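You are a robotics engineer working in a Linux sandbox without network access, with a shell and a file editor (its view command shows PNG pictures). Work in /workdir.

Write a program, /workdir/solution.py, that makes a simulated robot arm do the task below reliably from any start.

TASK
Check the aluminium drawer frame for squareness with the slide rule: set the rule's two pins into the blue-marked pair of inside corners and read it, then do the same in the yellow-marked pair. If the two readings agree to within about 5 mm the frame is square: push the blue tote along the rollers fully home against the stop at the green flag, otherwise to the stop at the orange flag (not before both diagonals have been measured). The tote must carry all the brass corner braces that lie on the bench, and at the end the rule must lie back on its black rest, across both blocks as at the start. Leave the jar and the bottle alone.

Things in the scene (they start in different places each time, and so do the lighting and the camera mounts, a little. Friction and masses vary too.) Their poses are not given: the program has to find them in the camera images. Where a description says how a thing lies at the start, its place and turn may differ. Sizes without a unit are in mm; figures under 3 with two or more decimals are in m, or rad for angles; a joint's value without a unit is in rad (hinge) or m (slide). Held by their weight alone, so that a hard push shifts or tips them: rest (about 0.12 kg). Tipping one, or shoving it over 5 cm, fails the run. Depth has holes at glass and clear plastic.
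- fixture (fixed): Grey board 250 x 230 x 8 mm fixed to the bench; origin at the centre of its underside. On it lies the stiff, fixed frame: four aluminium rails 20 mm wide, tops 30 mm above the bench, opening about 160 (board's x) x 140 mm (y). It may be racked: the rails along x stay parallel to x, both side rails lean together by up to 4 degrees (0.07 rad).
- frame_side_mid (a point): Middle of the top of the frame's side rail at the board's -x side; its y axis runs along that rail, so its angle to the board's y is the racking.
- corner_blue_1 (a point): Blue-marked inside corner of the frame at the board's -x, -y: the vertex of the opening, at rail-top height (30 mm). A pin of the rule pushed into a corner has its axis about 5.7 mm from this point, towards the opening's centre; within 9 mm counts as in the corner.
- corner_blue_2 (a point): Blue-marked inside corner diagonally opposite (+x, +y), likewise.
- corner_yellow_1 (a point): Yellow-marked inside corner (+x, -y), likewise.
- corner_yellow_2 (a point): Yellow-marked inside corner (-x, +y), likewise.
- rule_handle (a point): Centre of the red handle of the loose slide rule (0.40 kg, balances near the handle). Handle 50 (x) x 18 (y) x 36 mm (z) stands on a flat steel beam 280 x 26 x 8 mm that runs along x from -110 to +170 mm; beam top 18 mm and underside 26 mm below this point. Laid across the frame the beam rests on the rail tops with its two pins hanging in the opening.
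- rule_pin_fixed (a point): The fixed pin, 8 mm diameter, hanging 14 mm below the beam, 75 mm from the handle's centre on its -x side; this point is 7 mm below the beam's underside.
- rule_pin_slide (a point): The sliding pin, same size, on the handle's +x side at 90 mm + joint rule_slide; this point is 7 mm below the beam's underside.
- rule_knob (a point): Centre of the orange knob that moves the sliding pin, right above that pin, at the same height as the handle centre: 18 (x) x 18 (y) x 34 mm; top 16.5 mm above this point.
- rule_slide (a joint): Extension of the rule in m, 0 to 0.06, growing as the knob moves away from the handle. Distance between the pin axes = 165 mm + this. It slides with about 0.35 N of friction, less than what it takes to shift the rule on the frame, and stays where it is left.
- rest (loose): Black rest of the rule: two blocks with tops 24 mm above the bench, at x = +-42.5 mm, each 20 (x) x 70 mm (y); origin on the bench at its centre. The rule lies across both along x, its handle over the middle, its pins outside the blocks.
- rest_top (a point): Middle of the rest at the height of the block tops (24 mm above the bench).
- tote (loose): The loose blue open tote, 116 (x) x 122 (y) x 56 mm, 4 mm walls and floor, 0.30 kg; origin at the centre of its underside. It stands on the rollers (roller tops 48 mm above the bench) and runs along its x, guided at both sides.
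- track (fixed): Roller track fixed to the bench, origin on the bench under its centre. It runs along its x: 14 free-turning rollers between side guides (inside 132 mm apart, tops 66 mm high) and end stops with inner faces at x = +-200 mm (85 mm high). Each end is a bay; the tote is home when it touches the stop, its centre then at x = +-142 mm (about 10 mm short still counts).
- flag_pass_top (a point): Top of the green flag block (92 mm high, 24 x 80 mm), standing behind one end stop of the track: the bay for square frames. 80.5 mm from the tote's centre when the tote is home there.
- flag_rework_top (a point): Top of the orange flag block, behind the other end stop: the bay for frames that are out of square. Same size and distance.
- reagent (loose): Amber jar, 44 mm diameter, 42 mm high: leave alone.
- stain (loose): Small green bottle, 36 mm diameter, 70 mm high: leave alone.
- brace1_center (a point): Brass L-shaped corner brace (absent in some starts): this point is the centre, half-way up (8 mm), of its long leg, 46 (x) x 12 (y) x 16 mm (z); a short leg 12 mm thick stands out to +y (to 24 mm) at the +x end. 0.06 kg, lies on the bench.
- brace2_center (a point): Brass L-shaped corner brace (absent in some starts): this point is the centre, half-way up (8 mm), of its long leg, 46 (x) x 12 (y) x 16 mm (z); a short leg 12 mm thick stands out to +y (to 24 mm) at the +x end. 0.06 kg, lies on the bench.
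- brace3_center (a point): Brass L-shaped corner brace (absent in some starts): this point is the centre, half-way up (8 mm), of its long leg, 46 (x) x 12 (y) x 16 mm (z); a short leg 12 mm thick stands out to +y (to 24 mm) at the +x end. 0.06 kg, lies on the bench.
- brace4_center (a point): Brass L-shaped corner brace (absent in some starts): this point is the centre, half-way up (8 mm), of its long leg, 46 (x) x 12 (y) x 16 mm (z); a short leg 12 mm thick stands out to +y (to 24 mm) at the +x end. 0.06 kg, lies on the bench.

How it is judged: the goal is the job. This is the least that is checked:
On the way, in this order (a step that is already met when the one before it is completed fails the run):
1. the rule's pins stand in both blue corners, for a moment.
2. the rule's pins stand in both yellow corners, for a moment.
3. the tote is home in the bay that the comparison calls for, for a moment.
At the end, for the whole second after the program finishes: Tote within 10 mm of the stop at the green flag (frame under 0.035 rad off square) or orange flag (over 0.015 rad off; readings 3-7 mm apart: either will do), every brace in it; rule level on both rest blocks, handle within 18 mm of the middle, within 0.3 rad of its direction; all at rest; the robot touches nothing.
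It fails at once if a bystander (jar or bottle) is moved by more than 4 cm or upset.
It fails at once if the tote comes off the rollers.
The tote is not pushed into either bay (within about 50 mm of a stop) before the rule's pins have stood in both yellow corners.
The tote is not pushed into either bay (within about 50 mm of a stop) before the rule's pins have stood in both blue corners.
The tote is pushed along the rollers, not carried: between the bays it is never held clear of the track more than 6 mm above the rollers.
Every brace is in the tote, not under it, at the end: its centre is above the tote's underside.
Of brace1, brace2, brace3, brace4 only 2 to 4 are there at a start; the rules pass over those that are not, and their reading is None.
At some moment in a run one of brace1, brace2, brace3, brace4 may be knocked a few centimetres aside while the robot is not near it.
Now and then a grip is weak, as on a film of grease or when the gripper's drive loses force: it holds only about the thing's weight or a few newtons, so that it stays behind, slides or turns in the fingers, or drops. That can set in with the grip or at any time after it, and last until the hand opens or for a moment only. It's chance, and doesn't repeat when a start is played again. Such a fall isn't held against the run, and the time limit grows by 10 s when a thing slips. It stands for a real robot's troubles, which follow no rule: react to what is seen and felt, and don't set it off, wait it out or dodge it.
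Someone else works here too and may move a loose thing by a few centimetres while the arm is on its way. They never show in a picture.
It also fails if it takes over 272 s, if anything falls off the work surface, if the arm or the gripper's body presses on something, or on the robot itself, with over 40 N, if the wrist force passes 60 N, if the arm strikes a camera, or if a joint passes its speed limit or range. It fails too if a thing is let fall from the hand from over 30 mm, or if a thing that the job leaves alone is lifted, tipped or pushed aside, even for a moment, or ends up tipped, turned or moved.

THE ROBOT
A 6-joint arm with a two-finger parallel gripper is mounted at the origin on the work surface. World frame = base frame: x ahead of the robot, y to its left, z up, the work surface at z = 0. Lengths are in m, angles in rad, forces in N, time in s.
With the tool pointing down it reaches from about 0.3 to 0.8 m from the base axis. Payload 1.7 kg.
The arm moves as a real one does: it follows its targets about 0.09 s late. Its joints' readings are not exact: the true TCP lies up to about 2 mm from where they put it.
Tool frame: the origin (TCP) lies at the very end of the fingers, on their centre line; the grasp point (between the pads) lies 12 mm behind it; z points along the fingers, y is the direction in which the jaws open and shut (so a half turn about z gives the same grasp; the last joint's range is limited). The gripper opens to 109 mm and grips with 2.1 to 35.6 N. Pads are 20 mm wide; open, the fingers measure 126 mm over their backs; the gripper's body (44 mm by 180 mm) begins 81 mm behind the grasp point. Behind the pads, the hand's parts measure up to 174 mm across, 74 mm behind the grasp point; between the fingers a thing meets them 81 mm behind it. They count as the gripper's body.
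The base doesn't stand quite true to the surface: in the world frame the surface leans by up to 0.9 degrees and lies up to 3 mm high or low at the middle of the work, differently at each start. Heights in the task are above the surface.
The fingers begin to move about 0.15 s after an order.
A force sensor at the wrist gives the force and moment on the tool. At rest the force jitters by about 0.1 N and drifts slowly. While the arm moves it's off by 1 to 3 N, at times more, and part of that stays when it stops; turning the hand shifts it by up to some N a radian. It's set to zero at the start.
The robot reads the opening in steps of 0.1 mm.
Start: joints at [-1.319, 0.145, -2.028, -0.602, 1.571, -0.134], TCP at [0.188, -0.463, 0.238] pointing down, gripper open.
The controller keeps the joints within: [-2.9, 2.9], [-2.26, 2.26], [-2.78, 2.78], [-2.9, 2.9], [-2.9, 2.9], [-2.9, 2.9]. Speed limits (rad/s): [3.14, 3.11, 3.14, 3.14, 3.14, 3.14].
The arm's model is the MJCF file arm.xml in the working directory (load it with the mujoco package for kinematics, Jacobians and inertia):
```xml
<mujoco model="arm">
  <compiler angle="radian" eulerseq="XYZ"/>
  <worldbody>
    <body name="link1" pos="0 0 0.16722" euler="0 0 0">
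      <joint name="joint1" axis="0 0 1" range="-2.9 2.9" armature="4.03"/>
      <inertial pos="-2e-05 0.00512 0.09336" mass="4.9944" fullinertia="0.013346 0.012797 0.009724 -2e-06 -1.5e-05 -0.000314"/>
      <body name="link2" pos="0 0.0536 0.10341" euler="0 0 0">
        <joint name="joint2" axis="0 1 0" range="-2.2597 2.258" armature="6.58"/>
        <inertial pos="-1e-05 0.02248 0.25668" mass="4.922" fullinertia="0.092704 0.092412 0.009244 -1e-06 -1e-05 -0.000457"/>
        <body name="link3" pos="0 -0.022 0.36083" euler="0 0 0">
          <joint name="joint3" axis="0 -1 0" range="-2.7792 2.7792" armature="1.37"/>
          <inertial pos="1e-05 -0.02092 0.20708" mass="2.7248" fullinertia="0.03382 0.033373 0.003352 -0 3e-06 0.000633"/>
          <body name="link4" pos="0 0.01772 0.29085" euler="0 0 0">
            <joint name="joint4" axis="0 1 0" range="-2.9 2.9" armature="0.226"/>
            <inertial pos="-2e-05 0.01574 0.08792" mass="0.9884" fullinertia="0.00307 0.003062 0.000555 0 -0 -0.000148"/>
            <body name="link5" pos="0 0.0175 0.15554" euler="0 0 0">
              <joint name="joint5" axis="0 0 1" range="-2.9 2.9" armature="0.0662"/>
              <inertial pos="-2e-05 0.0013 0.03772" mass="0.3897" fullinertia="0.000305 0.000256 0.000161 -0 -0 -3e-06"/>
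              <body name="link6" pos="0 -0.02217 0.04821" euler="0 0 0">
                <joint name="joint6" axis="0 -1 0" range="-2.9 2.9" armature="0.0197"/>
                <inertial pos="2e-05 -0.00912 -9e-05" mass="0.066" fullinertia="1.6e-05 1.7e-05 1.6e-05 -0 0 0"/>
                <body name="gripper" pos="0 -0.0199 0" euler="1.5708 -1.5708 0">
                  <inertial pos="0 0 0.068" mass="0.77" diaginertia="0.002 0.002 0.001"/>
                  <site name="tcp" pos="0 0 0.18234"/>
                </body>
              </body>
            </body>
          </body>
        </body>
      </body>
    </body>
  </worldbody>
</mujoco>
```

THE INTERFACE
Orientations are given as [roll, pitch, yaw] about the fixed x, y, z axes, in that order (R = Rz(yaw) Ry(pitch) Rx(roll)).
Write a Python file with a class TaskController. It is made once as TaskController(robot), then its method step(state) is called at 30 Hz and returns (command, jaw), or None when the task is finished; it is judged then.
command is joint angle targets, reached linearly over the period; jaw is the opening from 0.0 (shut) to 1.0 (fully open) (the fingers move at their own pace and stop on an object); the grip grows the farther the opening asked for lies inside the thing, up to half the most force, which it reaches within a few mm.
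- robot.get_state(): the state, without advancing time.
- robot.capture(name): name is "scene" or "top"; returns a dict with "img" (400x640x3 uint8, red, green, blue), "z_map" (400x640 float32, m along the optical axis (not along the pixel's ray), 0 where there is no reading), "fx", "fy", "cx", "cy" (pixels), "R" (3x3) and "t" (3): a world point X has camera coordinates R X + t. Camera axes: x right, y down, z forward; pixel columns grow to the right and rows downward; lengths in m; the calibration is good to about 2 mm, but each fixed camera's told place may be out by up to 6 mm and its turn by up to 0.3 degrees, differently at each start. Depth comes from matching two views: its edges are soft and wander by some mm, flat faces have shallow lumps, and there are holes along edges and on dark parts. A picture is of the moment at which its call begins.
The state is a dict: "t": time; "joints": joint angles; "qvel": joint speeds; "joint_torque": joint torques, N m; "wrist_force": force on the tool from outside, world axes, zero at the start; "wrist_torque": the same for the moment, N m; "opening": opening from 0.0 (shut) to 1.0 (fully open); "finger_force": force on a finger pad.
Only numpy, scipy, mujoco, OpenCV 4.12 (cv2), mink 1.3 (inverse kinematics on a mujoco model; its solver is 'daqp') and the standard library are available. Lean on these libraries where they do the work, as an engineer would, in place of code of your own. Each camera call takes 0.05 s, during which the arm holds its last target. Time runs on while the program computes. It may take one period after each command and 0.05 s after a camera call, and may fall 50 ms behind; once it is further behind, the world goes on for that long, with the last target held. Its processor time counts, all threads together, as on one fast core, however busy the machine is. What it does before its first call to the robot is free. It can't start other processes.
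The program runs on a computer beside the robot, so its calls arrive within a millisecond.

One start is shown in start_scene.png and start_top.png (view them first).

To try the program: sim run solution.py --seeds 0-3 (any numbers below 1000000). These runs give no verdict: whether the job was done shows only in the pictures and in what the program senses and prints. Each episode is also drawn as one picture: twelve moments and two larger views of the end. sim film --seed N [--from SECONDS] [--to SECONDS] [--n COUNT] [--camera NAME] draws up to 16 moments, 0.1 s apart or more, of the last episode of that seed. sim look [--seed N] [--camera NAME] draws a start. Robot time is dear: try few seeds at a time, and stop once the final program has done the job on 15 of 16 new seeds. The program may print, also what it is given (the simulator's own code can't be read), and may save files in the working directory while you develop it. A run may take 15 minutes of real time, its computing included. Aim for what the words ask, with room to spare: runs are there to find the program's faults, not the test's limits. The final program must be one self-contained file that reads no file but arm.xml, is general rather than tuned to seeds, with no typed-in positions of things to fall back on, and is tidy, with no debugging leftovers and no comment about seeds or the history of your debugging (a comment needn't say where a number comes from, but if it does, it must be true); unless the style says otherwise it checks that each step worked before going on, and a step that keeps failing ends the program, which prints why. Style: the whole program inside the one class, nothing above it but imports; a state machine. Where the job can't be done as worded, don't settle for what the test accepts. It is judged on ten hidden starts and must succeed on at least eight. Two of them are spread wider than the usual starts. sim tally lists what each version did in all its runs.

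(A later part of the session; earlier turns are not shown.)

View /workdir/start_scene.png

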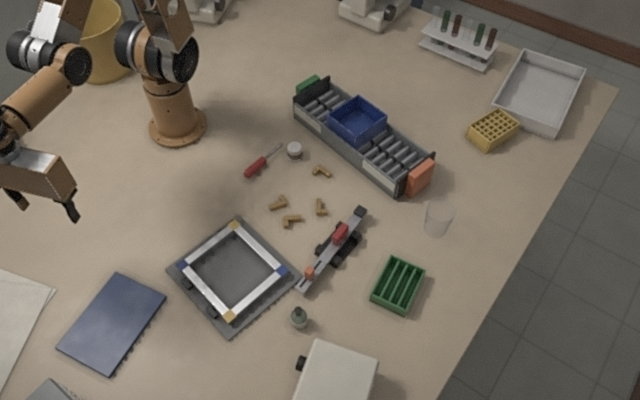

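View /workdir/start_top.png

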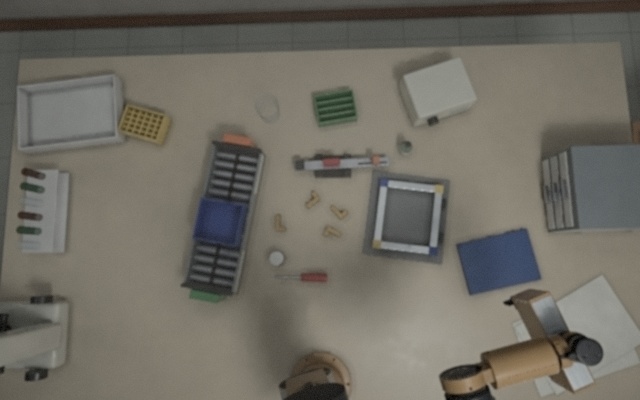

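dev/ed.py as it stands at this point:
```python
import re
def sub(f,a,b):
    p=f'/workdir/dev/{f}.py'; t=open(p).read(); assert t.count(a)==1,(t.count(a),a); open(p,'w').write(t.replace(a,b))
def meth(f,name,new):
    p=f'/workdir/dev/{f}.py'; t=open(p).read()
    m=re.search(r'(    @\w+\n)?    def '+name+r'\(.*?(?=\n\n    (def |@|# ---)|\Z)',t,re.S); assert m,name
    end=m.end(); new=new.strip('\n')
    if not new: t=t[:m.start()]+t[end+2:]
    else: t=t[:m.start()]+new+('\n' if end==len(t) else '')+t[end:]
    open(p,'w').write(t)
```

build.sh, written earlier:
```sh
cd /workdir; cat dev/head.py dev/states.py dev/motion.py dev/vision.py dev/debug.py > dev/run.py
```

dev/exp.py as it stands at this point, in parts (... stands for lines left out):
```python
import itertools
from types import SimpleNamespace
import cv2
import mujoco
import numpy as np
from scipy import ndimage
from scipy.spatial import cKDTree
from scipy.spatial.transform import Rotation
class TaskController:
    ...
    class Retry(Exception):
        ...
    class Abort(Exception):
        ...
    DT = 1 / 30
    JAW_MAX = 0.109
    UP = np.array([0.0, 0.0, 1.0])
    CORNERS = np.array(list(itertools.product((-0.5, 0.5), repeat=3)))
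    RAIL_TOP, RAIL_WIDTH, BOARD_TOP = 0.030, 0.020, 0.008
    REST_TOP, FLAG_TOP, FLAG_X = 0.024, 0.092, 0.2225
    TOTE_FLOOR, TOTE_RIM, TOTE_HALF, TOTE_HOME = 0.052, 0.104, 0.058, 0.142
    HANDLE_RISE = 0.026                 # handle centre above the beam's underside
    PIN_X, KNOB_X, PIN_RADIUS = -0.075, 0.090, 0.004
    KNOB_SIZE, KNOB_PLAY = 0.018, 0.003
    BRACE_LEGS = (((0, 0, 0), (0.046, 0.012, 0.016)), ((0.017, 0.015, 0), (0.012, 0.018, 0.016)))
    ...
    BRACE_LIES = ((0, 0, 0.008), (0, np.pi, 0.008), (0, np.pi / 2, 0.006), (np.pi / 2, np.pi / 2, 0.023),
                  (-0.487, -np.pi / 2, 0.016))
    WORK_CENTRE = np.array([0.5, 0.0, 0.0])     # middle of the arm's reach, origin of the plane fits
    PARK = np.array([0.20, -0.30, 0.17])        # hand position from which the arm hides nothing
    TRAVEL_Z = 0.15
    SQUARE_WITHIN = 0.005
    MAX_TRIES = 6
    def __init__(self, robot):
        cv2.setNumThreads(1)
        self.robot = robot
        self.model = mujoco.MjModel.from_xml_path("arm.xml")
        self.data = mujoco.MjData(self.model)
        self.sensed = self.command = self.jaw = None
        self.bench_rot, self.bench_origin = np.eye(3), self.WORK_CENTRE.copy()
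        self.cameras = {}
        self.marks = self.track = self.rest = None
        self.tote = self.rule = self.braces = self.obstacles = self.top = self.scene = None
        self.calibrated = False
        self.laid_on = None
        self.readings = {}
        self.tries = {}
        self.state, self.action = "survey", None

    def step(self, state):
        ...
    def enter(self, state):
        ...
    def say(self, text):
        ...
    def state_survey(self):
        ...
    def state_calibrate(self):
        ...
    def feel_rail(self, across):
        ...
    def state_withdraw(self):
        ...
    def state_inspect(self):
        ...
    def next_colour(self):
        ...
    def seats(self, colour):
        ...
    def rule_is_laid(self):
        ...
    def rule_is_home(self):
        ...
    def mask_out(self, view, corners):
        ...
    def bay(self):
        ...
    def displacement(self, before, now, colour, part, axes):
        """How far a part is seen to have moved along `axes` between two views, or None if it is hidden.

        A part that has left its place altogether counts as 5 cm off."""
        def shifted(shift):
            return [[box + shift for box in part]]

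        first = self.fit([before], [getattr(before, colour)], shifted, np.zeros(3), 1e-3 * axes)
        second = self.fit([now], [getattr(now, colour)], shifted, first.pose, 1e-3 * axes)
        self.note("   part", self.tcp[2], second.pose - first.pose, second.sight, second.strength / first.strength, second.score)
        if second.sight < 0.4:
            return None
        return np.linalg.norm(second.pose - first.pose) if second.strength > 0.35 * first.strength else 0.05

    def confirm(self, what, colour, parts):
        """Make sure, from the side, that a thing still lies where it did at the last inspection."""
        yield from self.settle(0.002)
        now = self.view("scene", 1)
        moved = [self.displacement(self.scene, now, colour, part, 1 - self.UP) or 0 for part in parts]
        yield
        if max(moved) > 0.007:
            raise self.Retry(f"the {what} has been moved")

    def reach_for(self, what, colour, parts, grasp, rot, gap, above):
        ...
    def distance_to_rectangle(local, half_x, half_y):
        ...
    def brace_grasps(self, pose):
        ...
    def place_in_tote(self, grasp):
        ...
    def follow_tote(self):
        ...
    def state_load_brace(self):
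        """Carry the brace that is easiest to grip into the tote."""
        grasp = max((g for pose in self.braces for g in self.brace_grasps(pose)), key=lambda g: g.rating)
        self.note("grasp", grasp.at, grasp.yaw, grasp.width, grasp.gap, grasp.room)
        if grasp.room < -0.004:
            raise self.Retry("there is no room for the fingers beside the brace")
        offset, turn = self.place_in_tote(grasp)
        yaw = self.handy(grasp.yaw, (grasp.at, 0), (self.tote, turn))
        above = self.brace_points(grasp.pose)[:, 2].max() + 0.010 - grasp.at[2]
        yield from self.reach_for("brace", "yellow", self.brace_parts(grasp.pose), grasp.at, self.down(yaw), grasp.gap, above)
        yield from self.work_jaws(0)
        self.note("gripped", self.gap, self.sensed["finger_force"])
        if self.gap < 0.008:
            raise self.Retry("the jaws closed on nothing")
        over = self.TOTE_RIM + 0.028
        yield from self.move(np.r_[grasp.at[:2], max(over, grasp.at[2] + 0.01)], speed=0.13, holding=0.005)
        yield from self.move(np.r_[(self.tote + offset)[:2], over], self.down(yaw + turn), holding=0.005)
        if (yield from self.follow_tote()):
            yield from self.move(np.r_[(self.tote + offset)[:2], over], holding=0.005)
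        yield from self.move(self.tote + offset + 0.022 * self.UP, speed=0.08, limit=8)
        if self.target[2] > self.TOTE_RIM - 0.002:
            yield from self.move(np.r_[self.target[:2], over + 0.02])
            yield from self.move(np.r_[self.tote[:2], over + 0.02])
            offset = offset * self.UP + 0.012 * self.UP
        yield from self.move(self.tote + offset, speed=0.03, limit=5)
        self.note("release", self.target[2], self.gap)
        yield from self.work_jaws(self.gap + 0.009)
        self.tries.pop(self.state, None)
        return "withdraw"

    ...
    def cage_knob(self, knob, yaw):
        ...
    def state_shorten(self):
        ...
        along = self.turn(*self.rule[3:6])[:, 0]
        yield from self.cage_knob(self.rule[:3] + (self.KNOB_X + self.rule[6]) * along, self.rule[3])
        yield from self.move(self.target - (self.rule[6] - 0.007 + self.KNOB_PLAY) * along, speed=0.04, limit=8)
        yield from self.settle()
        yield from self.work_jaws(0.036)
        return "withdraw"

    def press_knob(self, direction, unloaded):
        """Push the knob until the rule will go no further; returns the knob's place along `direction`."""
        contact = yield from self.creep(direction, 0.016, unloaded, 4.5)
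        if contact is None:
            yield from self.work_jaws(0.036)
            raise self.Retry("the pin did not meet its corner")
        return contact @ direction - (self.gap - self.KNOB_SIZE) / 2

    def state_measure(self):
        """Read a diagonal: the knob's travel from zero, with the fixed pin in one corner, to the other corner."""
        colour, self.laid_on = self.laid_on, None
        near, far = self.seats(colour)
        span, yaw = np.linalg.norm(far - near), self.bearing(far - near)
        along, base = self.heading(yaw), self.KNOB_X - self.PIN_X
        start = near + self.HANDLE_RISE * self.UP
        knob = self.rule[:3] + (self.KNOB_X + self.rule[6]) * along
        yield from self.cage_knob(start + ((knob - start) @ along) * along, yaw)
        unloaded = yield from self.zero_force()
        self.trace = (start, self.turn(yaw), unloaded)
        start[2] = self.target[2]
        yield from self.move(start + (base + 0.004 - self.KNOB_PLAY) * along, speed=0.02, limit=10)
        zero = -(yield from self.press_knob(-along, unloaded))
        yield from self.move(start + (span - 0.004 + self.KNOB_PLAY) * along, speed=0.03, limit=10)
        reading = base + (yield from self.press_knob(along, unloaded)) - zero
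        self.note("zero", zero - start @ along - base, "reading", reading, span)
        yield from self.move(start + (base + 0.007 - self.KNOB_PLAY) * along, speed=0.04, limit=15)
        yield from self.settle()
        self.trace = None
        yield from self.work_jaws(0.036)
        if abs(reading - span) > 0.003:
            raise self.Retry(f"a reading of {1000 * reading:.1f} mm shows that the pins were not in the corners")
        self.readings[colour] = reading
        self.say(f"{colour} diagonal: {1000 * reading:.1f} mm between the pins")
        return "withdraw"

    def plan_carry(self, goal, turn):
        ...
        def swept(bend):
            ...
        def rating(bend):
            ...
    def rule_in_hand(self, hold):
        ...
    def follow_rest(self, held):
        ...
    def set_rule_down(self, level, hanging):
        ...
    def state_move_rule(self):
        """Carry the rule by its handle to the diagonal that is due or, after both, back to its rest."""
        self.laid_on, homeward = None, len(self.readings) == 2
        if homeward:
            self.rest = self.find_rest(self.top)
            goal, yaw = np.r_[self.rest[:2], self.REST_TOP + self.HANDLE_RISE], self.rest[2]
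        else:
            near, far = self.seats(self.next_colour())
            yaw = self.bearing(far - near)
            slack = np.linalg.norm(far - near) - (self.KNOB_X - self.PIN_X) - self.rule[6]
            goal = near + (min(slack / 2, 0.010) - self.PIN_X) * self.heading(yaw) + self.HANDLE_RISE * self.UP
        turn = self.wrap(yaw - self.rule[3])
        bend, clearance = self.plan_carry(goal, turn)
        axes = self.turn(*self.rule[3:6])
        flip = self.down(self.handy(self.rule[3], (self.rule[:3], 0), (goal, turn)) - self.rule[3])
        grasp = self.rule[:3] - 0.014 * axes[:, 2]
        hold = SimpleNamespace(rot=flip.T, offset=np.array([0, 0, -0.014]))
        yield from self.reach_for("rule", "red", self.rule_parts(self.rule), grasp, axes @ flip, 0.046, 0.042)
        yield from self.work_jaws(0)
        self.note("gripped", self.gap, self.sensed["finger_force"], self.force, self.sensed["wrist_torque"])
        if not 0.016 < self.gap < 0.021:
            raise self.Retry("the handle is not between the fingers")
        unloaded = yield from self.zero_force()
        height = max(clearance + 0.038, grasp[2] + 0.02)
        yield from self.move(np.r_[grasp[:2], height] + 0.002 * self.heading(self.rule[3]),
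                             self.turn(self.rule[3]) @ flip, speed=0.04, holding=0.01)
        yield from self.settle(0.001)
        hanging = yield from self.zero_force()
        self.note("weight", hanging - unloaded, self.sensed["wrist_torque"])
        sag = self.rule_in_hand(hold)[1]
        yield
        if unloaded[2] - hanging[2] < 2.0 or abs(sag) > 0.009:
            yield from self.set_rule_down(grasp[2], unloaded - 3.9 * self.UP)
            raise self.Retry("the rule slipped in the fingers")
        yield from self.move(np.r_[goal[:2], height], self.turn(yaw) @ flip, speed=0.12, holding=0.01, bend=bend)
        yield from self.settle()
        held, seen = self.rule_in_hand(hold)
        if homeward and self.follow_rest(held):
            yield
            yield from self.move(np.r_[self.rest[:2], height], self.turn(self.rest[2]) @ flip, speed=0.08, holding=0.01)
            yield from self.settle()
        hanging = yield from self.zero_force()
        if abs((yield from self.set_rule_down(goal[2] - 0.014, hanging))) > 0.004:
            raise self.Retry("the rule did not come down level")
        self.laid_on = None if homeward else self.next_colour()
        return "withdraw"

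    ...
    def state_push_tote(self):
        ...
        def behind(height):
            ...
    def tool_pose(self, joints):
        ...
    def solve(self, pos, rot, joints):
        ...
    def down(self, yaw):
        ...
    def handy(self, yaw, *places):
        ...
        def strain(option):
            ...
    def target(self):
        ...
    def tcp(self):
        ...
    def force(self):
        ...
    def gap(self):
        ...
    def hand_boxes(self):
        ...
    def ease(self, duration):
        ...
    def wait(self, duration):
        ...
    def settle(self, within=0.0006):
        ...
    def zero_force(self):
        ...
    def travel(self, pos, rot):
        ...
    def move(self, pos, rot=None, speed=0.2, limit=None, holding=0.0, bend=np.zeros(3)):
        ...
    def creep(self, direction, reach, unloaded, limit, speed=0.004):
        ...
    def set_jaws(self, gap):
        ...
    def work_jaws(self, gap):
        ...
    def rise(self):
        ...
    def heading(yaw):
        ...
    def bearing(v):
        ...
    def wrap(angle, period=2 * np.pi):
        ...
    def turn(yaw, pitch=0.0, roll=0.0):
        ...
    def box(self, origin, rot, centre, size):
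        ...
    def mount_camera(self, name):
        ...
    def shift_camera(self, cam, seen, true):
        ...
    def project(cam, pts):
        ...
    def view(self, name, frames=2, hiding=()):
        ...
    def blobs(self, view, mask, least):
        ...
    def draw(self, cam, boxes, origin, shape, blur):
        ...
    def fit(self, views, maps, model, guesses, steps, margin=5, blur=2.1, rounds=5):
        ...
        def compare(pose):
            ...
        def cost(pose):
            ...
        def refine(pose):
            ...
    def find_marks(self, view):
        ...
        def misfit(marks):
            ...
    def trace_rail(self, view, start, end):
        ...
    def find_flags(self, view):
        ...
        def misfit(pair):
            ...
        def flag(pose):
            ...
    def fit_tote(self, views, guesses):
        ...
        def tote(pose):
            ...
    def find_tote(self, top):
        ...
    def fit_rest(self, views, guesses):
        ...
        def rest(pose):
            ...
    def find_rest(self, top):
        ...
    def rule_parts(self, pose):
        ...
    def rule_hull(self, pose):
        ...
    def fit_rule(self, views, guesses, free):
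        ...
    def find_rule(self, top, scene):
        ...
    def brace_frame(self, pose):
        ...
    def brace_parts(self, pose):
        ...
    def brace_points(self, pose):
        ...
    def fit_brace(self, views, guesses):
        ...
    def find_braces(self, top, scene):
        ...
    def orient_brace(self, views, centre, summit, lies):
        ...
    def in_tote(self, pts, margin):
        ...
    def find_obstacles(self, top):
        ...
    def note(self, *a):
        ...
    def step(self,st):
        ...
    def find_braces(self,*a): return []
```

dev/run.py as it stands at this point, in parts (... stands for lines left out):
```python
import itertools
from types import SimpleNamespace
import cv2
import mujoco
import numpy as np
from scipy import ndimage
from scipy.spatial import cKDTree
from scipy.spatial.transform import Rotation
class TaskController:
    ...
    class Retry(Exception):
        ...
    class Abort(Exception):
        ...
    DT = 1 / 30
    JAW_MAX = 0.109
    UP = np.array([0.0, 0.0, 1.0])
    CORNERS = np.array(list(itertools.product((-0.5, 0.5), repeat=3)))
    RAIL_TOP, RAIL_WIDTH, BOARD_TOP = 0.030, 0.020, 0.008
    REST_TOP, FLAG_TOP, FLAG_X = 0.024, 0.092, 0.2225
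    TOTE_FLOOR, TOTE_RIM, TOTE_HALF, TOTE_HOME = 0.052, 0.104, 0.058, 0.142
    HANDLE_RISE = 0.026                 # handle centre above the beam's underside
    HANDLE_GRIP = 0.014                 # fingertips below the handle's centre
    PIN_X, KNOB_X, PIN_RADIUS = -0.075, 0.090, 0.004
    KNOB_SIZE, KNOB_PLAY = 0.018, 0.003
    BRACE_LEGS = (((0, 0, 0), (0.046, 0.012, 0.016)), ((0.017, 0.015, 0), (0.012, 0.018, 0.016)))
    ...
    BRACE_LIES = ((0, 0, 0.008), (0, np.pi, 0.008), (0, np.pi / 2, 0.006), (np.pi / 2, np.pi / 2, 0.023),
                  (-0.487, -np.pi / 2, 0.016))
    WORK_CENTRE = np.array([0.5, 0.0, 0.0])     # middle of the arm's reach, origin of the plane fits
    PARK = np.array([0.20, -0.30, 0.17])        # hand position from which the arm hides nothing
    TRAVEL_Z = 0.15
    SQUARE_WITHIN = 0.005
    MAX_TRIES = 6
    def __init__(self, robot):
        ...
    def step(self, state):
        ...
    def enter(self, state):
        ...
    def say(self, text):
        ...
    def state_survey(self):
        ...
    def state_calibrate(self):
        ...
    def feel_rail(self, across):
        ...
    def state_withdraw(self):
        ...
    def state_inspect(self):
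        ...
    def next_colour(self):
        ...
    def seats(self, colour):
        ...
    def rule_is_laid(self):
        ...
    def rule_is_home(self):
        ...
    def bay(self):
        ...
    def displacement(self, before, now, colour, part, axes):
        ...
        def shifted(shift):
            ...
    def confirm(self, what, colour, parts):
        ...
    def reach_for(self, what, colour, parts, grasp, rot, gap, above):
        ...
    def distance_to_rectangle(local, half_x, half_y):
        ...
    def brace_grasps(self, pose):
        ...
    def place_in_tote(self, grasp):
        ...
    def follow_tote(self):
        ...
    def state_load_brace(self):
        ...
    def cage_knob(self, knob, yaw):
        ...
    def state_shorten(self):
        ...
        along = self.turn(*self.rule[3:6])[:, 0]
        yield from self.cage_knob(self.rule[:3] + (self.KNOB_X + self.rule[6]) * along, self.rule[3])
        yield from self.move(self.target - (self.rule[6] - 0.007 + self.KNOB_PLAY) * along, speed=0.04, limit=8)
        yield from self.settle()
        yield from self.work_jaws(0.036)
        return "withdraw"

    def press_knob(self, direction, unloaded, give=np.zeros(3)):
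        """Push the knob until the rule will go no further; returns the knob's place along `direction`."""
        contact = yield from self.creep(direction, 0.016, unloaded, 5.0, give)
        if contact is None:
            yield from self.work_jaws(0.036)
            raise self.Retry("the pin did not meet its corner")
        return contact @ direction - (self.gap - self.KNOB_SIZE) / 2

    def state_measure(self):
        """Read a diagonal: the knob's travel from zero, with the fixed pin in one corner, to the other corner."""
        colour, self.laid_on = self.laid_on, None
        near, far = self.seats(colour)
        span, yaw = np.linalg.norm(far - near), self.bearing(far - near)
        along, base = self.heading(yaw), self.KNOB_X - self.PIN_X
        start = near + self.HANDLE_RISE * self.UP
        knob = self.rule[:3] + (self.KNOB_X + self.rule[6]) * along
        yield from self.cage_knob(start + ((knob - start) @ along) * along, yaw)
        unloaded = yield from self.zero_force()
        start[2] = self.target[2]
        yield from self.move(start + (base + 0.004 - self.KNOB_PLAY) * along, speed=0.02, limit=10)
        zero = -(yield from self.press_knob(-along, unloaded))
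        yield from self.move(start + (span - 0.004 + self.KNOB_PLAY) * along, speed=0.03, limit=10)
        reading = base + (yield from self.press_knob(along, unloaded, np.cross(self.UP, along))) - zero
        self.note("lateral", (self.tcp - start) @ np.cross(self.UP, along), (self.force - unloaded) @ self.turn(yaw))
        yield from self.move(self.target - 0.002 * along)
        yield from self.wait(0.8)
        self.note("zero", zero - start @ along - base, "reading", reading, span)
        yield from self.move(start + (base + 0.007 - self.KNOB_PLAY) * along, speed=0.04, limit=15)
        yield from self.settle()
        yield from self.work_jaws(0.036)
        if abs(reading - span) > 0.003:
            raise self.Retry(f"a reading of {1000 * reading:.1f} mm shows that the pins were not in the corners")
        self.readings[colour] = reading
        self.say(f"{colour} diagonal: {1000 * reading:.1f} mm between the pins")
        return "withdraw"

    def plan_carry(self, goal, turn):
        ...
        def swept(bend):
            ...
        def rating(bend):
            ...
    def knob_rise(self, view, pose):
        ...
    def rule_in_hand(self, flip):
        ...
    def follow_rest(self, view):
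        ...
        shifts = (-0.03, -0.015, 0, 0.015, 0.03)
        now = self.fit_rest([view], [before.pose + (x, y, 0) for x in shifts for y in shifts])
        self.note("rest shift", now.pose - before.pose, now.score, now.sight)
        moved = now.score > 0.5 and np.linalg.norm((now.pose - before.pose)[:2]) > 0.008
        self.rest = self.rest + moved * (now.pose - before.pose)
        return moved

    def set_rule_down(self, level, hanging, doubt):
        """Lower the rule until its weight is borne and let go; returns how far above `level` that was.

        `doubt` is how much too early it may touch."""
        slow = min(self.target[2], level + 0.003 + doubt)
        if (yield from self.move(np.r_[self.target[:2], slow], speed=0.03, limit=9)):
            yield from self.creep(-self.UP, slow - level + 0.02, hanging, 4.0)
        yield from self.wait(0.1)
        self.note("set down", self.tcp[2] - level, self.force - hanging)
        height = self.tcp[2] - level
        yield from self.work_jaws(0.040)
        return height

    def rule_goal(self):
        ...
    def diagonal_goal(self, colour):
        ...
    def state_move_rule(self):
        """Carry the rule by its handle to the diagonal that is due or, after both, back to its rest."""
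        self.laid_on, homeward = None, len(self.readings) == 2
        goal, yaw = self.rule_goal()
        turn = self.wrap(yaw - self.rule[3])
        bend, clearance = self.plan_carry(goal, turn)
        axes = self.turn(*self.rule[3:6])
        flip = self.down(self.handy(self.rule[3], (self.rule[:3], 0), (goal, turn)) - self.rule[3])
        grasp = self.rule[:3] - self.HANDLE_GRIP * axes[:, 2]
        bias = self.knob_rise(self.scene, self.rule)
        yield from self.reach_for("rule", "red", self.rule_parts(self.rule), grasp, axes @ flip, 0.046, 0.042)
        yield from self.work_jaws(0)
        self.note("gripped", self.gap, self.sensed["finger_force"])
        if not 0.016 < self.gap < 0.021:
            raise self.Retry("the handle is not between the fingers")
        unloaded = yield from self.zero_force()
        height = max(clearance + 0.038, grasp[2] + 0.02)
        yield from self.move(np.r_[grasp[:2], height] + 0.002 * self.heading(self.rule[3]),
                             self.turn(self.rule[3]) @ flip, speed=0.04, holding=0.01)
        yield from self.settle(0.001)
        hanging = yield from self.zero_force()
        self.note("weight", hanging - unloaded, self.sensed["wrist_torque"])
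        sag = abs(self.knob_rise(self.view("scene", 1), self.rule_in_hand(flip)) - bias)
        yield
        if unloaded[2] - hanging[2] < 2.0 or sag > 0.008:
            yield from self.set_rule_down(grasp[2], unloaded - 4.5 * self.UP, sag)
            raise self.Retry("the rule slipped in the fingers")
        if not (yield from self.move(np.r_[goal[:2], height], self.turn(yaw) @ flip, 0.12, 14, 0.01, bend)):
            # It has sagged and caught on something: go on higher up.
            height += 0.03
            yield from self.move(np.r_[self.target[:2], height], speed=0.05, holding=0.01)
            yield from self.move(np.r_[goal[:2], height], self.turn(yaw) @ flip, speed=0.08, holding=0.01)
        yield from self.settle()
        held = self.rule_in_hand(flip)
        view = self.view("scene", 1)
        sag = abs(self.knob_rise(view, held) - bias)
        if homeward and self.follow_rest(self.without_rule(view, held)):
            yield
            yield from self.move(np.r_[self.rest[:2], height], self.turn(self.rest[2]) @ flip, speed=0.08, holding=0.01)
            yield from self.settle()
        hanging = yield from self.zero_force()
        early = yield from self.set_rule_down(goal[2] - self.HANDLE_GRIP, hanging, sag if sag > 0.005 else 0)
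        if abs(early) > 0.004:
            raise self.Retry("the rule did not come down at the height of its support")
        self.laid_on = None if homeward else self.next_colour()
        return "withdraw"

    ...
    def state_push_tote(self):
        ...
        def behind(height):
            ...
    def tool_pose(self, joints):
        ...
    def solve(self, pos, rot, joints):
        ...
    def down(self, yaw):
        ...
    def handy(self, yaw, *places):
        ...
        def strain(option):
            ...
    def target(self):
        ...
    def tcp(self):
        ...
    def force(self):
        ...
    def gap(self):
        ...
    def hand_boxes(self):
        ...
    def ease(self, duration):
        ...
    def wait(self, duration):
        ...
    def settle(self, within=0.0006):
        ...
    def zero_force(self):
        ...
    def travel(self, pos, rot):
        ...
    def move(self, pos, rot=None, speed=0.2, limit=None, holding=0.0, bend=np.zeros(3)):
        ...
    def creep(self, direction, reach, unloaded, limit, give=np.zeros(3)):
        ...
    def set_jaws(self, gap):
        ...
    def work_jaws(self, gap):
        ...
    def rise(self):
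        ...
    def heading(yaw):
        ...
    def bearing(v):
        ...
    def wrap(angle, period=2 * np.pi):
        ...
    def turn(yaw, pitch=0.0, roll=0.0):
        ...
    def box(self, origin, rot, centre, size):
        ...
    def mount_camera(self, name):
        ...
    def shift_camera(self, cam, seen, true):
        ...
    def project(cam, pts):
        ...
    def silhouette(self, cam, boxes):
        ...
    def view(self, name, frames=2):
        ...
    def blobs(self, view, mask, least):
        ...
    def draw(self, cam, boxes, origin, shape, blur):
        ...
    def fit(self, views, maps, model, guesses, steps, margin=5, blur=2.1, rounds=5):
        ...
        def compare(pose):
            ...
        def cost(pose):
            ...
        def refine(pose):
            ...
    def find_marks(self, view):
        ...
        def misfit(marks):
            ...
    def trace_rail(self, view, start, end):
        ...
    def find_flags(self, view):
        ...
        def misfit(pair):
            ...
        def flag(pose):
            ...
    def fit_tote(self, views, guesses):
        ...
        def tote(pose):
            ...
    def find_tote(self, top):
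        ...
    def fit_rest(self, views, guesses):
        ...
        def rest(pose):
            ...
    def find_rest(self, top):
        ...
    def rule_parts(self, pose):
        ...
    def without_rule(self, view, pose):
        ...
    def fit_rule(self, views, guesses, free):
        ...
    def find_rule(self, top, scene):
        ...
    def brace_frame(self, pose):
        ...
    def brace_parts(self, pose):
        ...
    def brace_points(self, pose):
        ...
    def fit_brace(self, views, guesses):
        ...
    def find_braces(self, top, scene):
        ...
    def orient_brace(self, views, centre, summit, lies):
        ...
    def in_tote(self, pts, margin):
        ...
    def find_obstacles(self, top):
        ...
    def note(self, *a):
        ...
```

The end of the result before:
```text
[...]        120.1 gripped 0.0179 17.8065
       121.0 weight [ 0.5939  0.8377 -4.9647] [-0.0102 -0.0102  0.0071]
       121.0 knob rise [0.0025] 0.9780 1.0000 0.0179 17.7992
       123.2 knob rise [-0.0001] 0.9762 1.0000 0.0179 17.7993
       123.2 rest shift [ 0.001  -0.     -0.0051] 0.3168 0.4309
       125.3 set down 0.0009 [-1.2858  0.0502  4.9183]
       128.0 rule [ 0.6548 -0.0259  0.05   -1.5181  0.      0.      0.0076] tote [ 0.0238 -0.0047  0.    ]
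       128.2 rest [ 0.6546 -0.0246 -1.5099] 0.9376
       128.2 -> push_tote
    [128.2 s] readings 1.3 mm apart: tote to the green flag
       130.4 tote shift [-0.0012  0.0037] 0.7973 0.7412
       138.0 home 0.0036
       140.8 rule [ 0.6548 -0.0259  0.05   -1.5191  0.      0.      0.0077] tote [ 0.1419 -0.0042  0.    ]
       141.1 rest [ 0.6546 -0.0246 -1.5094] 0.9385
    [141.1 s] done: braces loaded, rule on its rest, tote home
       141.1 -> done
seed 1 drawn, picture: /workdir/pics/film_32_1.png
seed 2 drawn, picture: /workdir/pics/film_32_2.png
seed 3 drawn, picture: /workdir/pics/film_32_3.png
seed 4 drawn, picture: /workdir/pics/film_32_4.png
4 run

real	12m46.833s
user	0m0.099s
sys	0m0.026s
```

```bash
cd /workdir; grep peaks dev/o1.txt; sim tally | tail -12; grep ' part ' dev/o1.txt | awk '{print}' | python -c "
import sys,re,numpy as np
R=np.array([[float(x) for x in re.findall(r'-?\d+\.?\d*(?:e-?\d+)?',l)] for l in sys.stdin])
v=R[R[:,5]>=.4]; d=np.hypot(v[:,2],v[:,3]); print(len(R),len(v),np.sort(d)[-8:],np.sort(v[:,6])[:8])"
```

View /workdir/pics/film_32_1.png

```text
  peaks (forces smoothed over 0.04 s; joint_speed as a share of its limit): {'wrist_N': 25.88, 'joint_speed': 0.84}; upsets: ['brace3 knocked at 40.0 s']
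  peaks (forces smoothed over 0.04 s; joint_speed as a share of its limit): {'wrist_N': 39.33, 'joint_speed': 0.75}; upsets: ['brace1 was moved 19 mm at 18.9 s', 'brace4 knocked at 54.7 s']
  peaks (forces smoothed over 0.04 s; joint_speed as a share of its limit): {'wrist_N': 37.85, 'joint_speed': 0.82}; upsets: ['brace1 was moved 25 mm at 6.6 s', 'brace4 knocked at 33.3 s']
  peaks (forces smoothed over 0.04 s; joint_speed as a share of its limit): {'wrist_N': 23.54, 'joint_speed': 0.76}
version 1, dev/grab.py: 4 runs, on seeds 0-3; peak wrist force 0 N, highest fall 0 mm, largest shift of a thing to be left alone 0 mm
version 2, dev/grab.py: 20 runs, on seeds 4-23; peak wrist force 0 N, highest fall 0 mm, largest shift of a thing to be left alone 0 mm
version 3, dev/e1.py: 1 runs, on seeds 0; peak wrist force 70 N, highest fall 0 mm, largest shift of a thing to be left alone 0 mm
version 4, dev/e1.py: 1 runs, on seeds 0; peak wrist force 43 N, highest fall 0 mm, largest shift of a thing to be left alone 0 mm
version 5, dev/run.py: 1 runs, on seeds 1; peak wrist force 25 N, highest fall 1 mm, largest shift of a thing to be left alone 0 mm
version 6, dev/exp.py: 1 runs, on seeds 0; peak wrist force 30 N, highest fall 0 mm, largest shift of a thing to be left alone 0 mm
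version 7, dev/run.py: 4 runs, on seeds 1-4; peak wrist force 39 N, highest fall 2 mm, largest shift of a thing to be left alone 0 mm
The program as it stands hasn't run.
165 138 [0.00308058 0.00337343 0.00374833 0.005004   0.00588218 0.00608769
 0.00622013 0.01853996] [0.5532 0.5896 0.6756 0.7515 0.7621 0.765  0.7746 0.7963]
```

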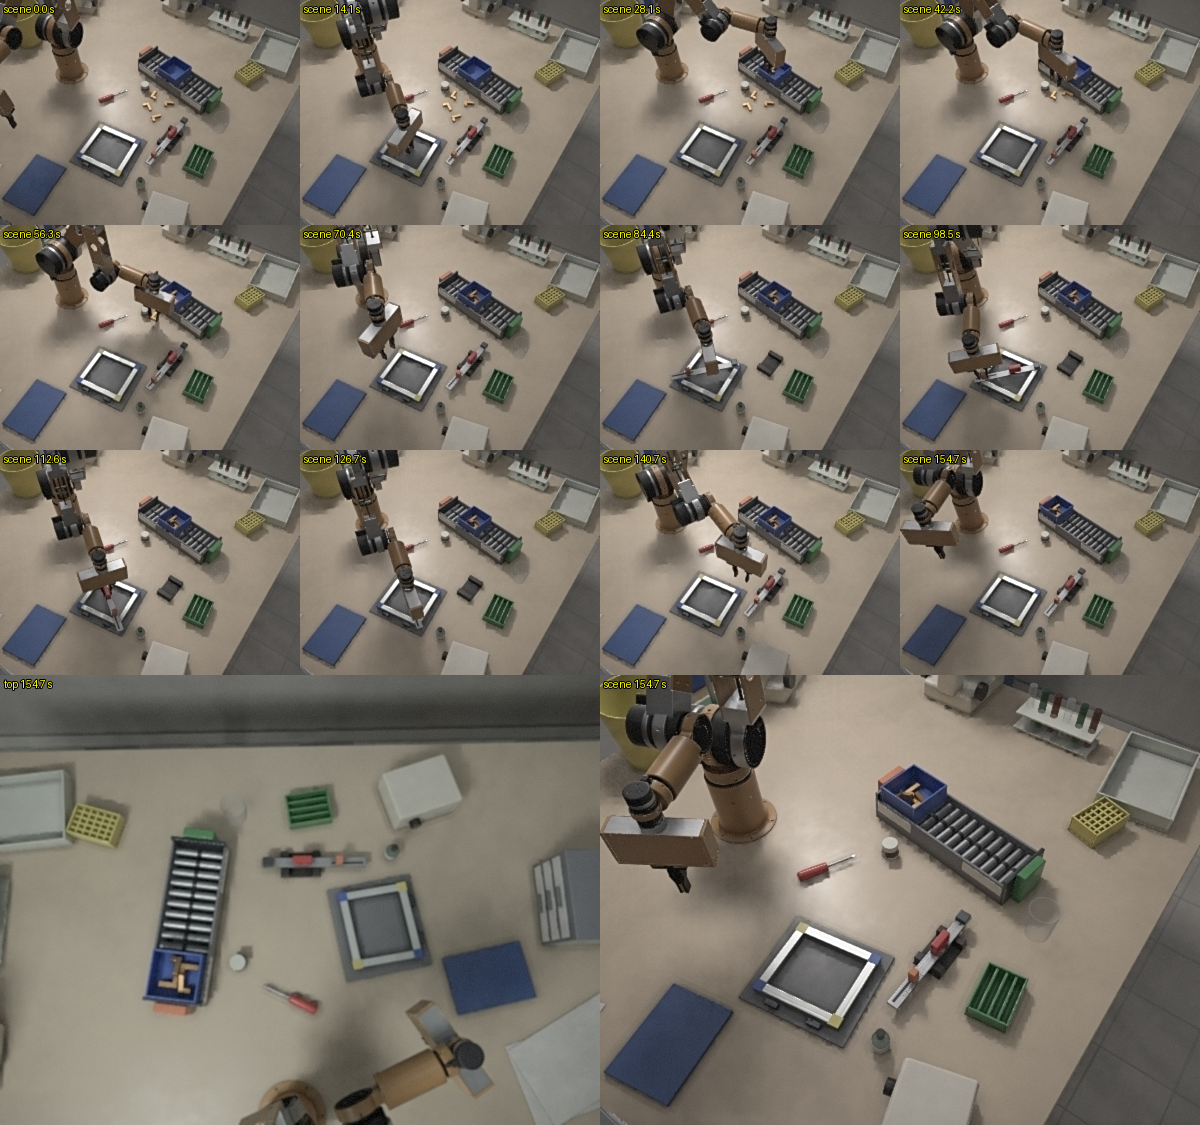

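```bash
cd /workdir; python - <<'E'
import sys; sys.path.insert(0,'dev')
from ed import *
sub('states','''        yield from self.work_jaws(0)
        self.note("gripped", self.gap, self.sensed["finger_force"])
        if not 0.016 < self.gap < 0.021:
            raise self.Retry("the handle is not between the fingers")
        unloaded = yield from self.zero_force()
''','''        yield from self.work_jaws(0)
        self.note("gripped", self.gap, self.sensed["finger_force"])
        if not 0.016 < self.gap < 0.021:
            raise self.Retry("the handle is not between the fingers")
''')
sub('states','''        hanging = yield from self.zero_force()
        self.note("weight", hanging - unloaded, self.sensed["wrist_torque"])
''','')
sub('states','''        if unloaded[2] - hanging[2] < 2.0 or sag > 0.008:
            yield from self.set_rule_down(grasp[2], unloaded - 4.5 * self.UP, sag)
''','''        if sag > 0.008:
            yield from self.set_rule_down(grasp[2], sag)
''')
sub('states','''        hanging = yield from self.zero_force()
        early = yield from self.set_rule_down(goal[2] - self.HANDLE_GRIP, hanging, sag''','''        early = yield from self.set_rule_down(goal[2] - self.HANDLE_GRIP, sag''')
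sub('states','level, hanging, doubt','level, doubt')
sub('states','''        slow = min(self.target[2]''','''        hanging = yield from self.zero_force()
        slow = min(self.target[2]''')
meth('states','press_knob','''
    def press_knob(self, direction, unloaded, give=np.zeros(3)):
        """Push the knob again and again until it goes no further; returns its place along `direction`."""
        reached = -np.inf
        for _ in range(5):
            contact = yield from self.creep(direction, 0.016, unloaded, 5.0, give)
            if contact is None:
                break
            before, reached = reached, contact @ direction - (self.gap - self.KNOB_SIZE) / 2
            self.note("press", reached, contact @ np.cross(self.UP, direction), (self.force - unloaded) @ self.turn(self.bearing(direction)))
            yield from self.move(self.target - 0.002 * direction)
            yield from self.wait(0.25)
            if reached < before + 0.0003:
                return max(reached, before)
        yield from self.work_jaws(0.036)
        raise self.Retry("the pin did not settle in its corner")
''')
sub('states','''        self.note("lateral", (self.tcp - start) @ np.cross(self.UP, along), (self.force - unloaded) @ self.turn(yaw))
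        yield from self.move(self.target - 0.002 * along)
        yield from self.wait(0.8)
''','''        yield from self.wait(0.6)
''')
sub('states','second.sight < 0.4','second.sight < 0.5')
sub('states','''        if max(moved) > 0.007:
            raise self.Retry(f"the {what} has been moved")
''','''        place = parts[0][0].mean(axis=0)
        # An alarm that a new inspection has already shown to be false is not raised again.
        if max(moved) > 0.009 and np.linalg.norm(place - self.last_alarm) > 0.004:
            self.last_alarm = place
            raise self.Retry(f"the {what} has been moved")
''')
sub('head',"        self.laid_on = None\n","        self.laid_on = None\n        self.last_alarm = np.full(3, np.inf)\n")
E
cat >> dev/debug.py <<'E'

    _step, _enter, _view = step, enter, view
    peak, wall, capt, ncap = (0, 0), None, 0, 0

    def view(self, name, frames=2):
        import time
        t = time.time(); v = self._view(name, frames); self.capt += time.time() - t; self.ncap += frames
        return v

    def step(self, st):
        import time
        self.wall = self.wall or time.time()
        self.peak = max(self.peak, (float(np.linalg.norm(st["wrist_force"])), st["t"]))
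        r = self._step(st)
        if r is None: print("WALL %.0f s, captures %d in %.0f s" % (time.time() - self.wall, self.ncap, self.capt))
        return r

    def enter(self, state):
        if self.peak[0] > 20: self.note("PEAK", self.state, *self.peak)
        self.peak = (0, 0)
        self._enter(state)

    def dump(self, tag, **k):
        import pickle
        pickle.dump(k, open("data/%s_%d_%d.pkl" % (tag, abs(self.marks[0, 0]) * 1e3, self.sensed["t"]), "wb"))
E
cat > dev/x2.py <<'E'

    def find_braces(self,*a): return []
    _move=move
    dropped=False
    def move(self,pos,rot=None,speed=.2,limit=None,holding=0.,bend=np.zeros(3)):
        g=self._move(pos,rot,speed,limit,holding,bend); n=0
        while True:
            try: next(g)
            except StopIteration as e: return e.value
            n+=1
            if limit==14 and n==[20,27,34,41][int(self.rule[6]*1e3+self.marks[0,0]*1e2)%4]: self.note('DROP',n); self.set_jaws(.024); self.dropped=True
            if self.dropped and limit==14 and self.gap>.023:
                for i in range(6): yield
                raise self.Retry('dropped')
            yield
    _insp=state_inspect
    def state_inspect(self):
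        if self.dropped:
            yield
            self.dump('drop',top=self.view('top'),scene=self.view('scene',1),marks=self.marks,rest=self.rest); return 'done'
        return (yield from self._insp())
E
sh dev/build.sh; cat dev/run.py dev/x2.py > dev/exp.py; time sim run dev/exp.py --seeds 0,8,12,20 > dev/o2.txt; grep -E 'seed|peaks|DROP|PEAK|WALL|s\] ' dev/o2.txt; ls data | grep drop
```

```text
seed 0: ran (27.42 s, 0.07 s of it while the program computed)
  peaks (forces smoothed over 0.04 s; joint_speed as a share of its limit): {'wrist_N': 29.18, 'joint_speed': 0.72}
        14.4 PEAK calibrate 34.0686 5.0000
        23.6 DROP 41
    [ 24.1 s] move_rule: dropped
    WALL 89 s, captures 13 in 22 s
seed 8: ran (27.19 s, 0.07 s of it while the program computed)
  peaks (forces smoothed over 0.04 s; joint_speed as a share of its limit): {'wrist_N': 27.42, 'joint_speed': 0.72}; upsets: ['brace2 was moved 16 mm at 6.6 s', 'brace3 knocked at 15.6 s']
        15.1 PEAK calibrate 31.0291 4.9333
        23.3 DROP 20
    [ 23.8 s] move_rule: dropped
    WALL 85 s, captures 13 in 19 s
seed 12: ran (28.09 s, 0.07 s of it while the program computed)
  peaks (forces smoothed over 0.04 s; joint_speed as a share of its limit): {'wrist_N': 41.14, 'joint_speed': 0.72}; upsets: ['brace2 knocked at 15.1 s']
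        15.1 PEAK calibrate 45.0119 5.0333
        24.3 DROP 20
    [ 24.7 s] move_rule: dropped
    WALL 90 s, captures 13 in 19 s
seed 20: ran (28.28 s, 0.1 s of it while the program computed)
  peaks (forces smoothed over 0.04 s; joint_speed as a share of its limit): {'wrist_N': 22.09, 'joint_speed': 0.76}; upsets: ['brace1 was moved 26 mm at 6.5 s']
        15.1 PEAK calibrate 21.6401 10.0333
        24.4 DROP 27
    [ 24.9 s] move_rule: dropped
    WALL 95 s, captures 13 in 19 s
seed 0 drawn, picture: /workdir/pics/film_36_0.png
seed 8 drawn, picture: /workdir/pics/film_36_8.png
seed 12 drawn, picture: /workdir/pics/film_36_12.png
seed 20 drawn, picture: /workdir/pics/film_36_20.png
drop_549_25.pkl
drop_571_26.pkl
drop_601_26.pkl
drop_613_25.pkl

real	1m53.698s
user	0m0.117s
sys	0m0.042s
```

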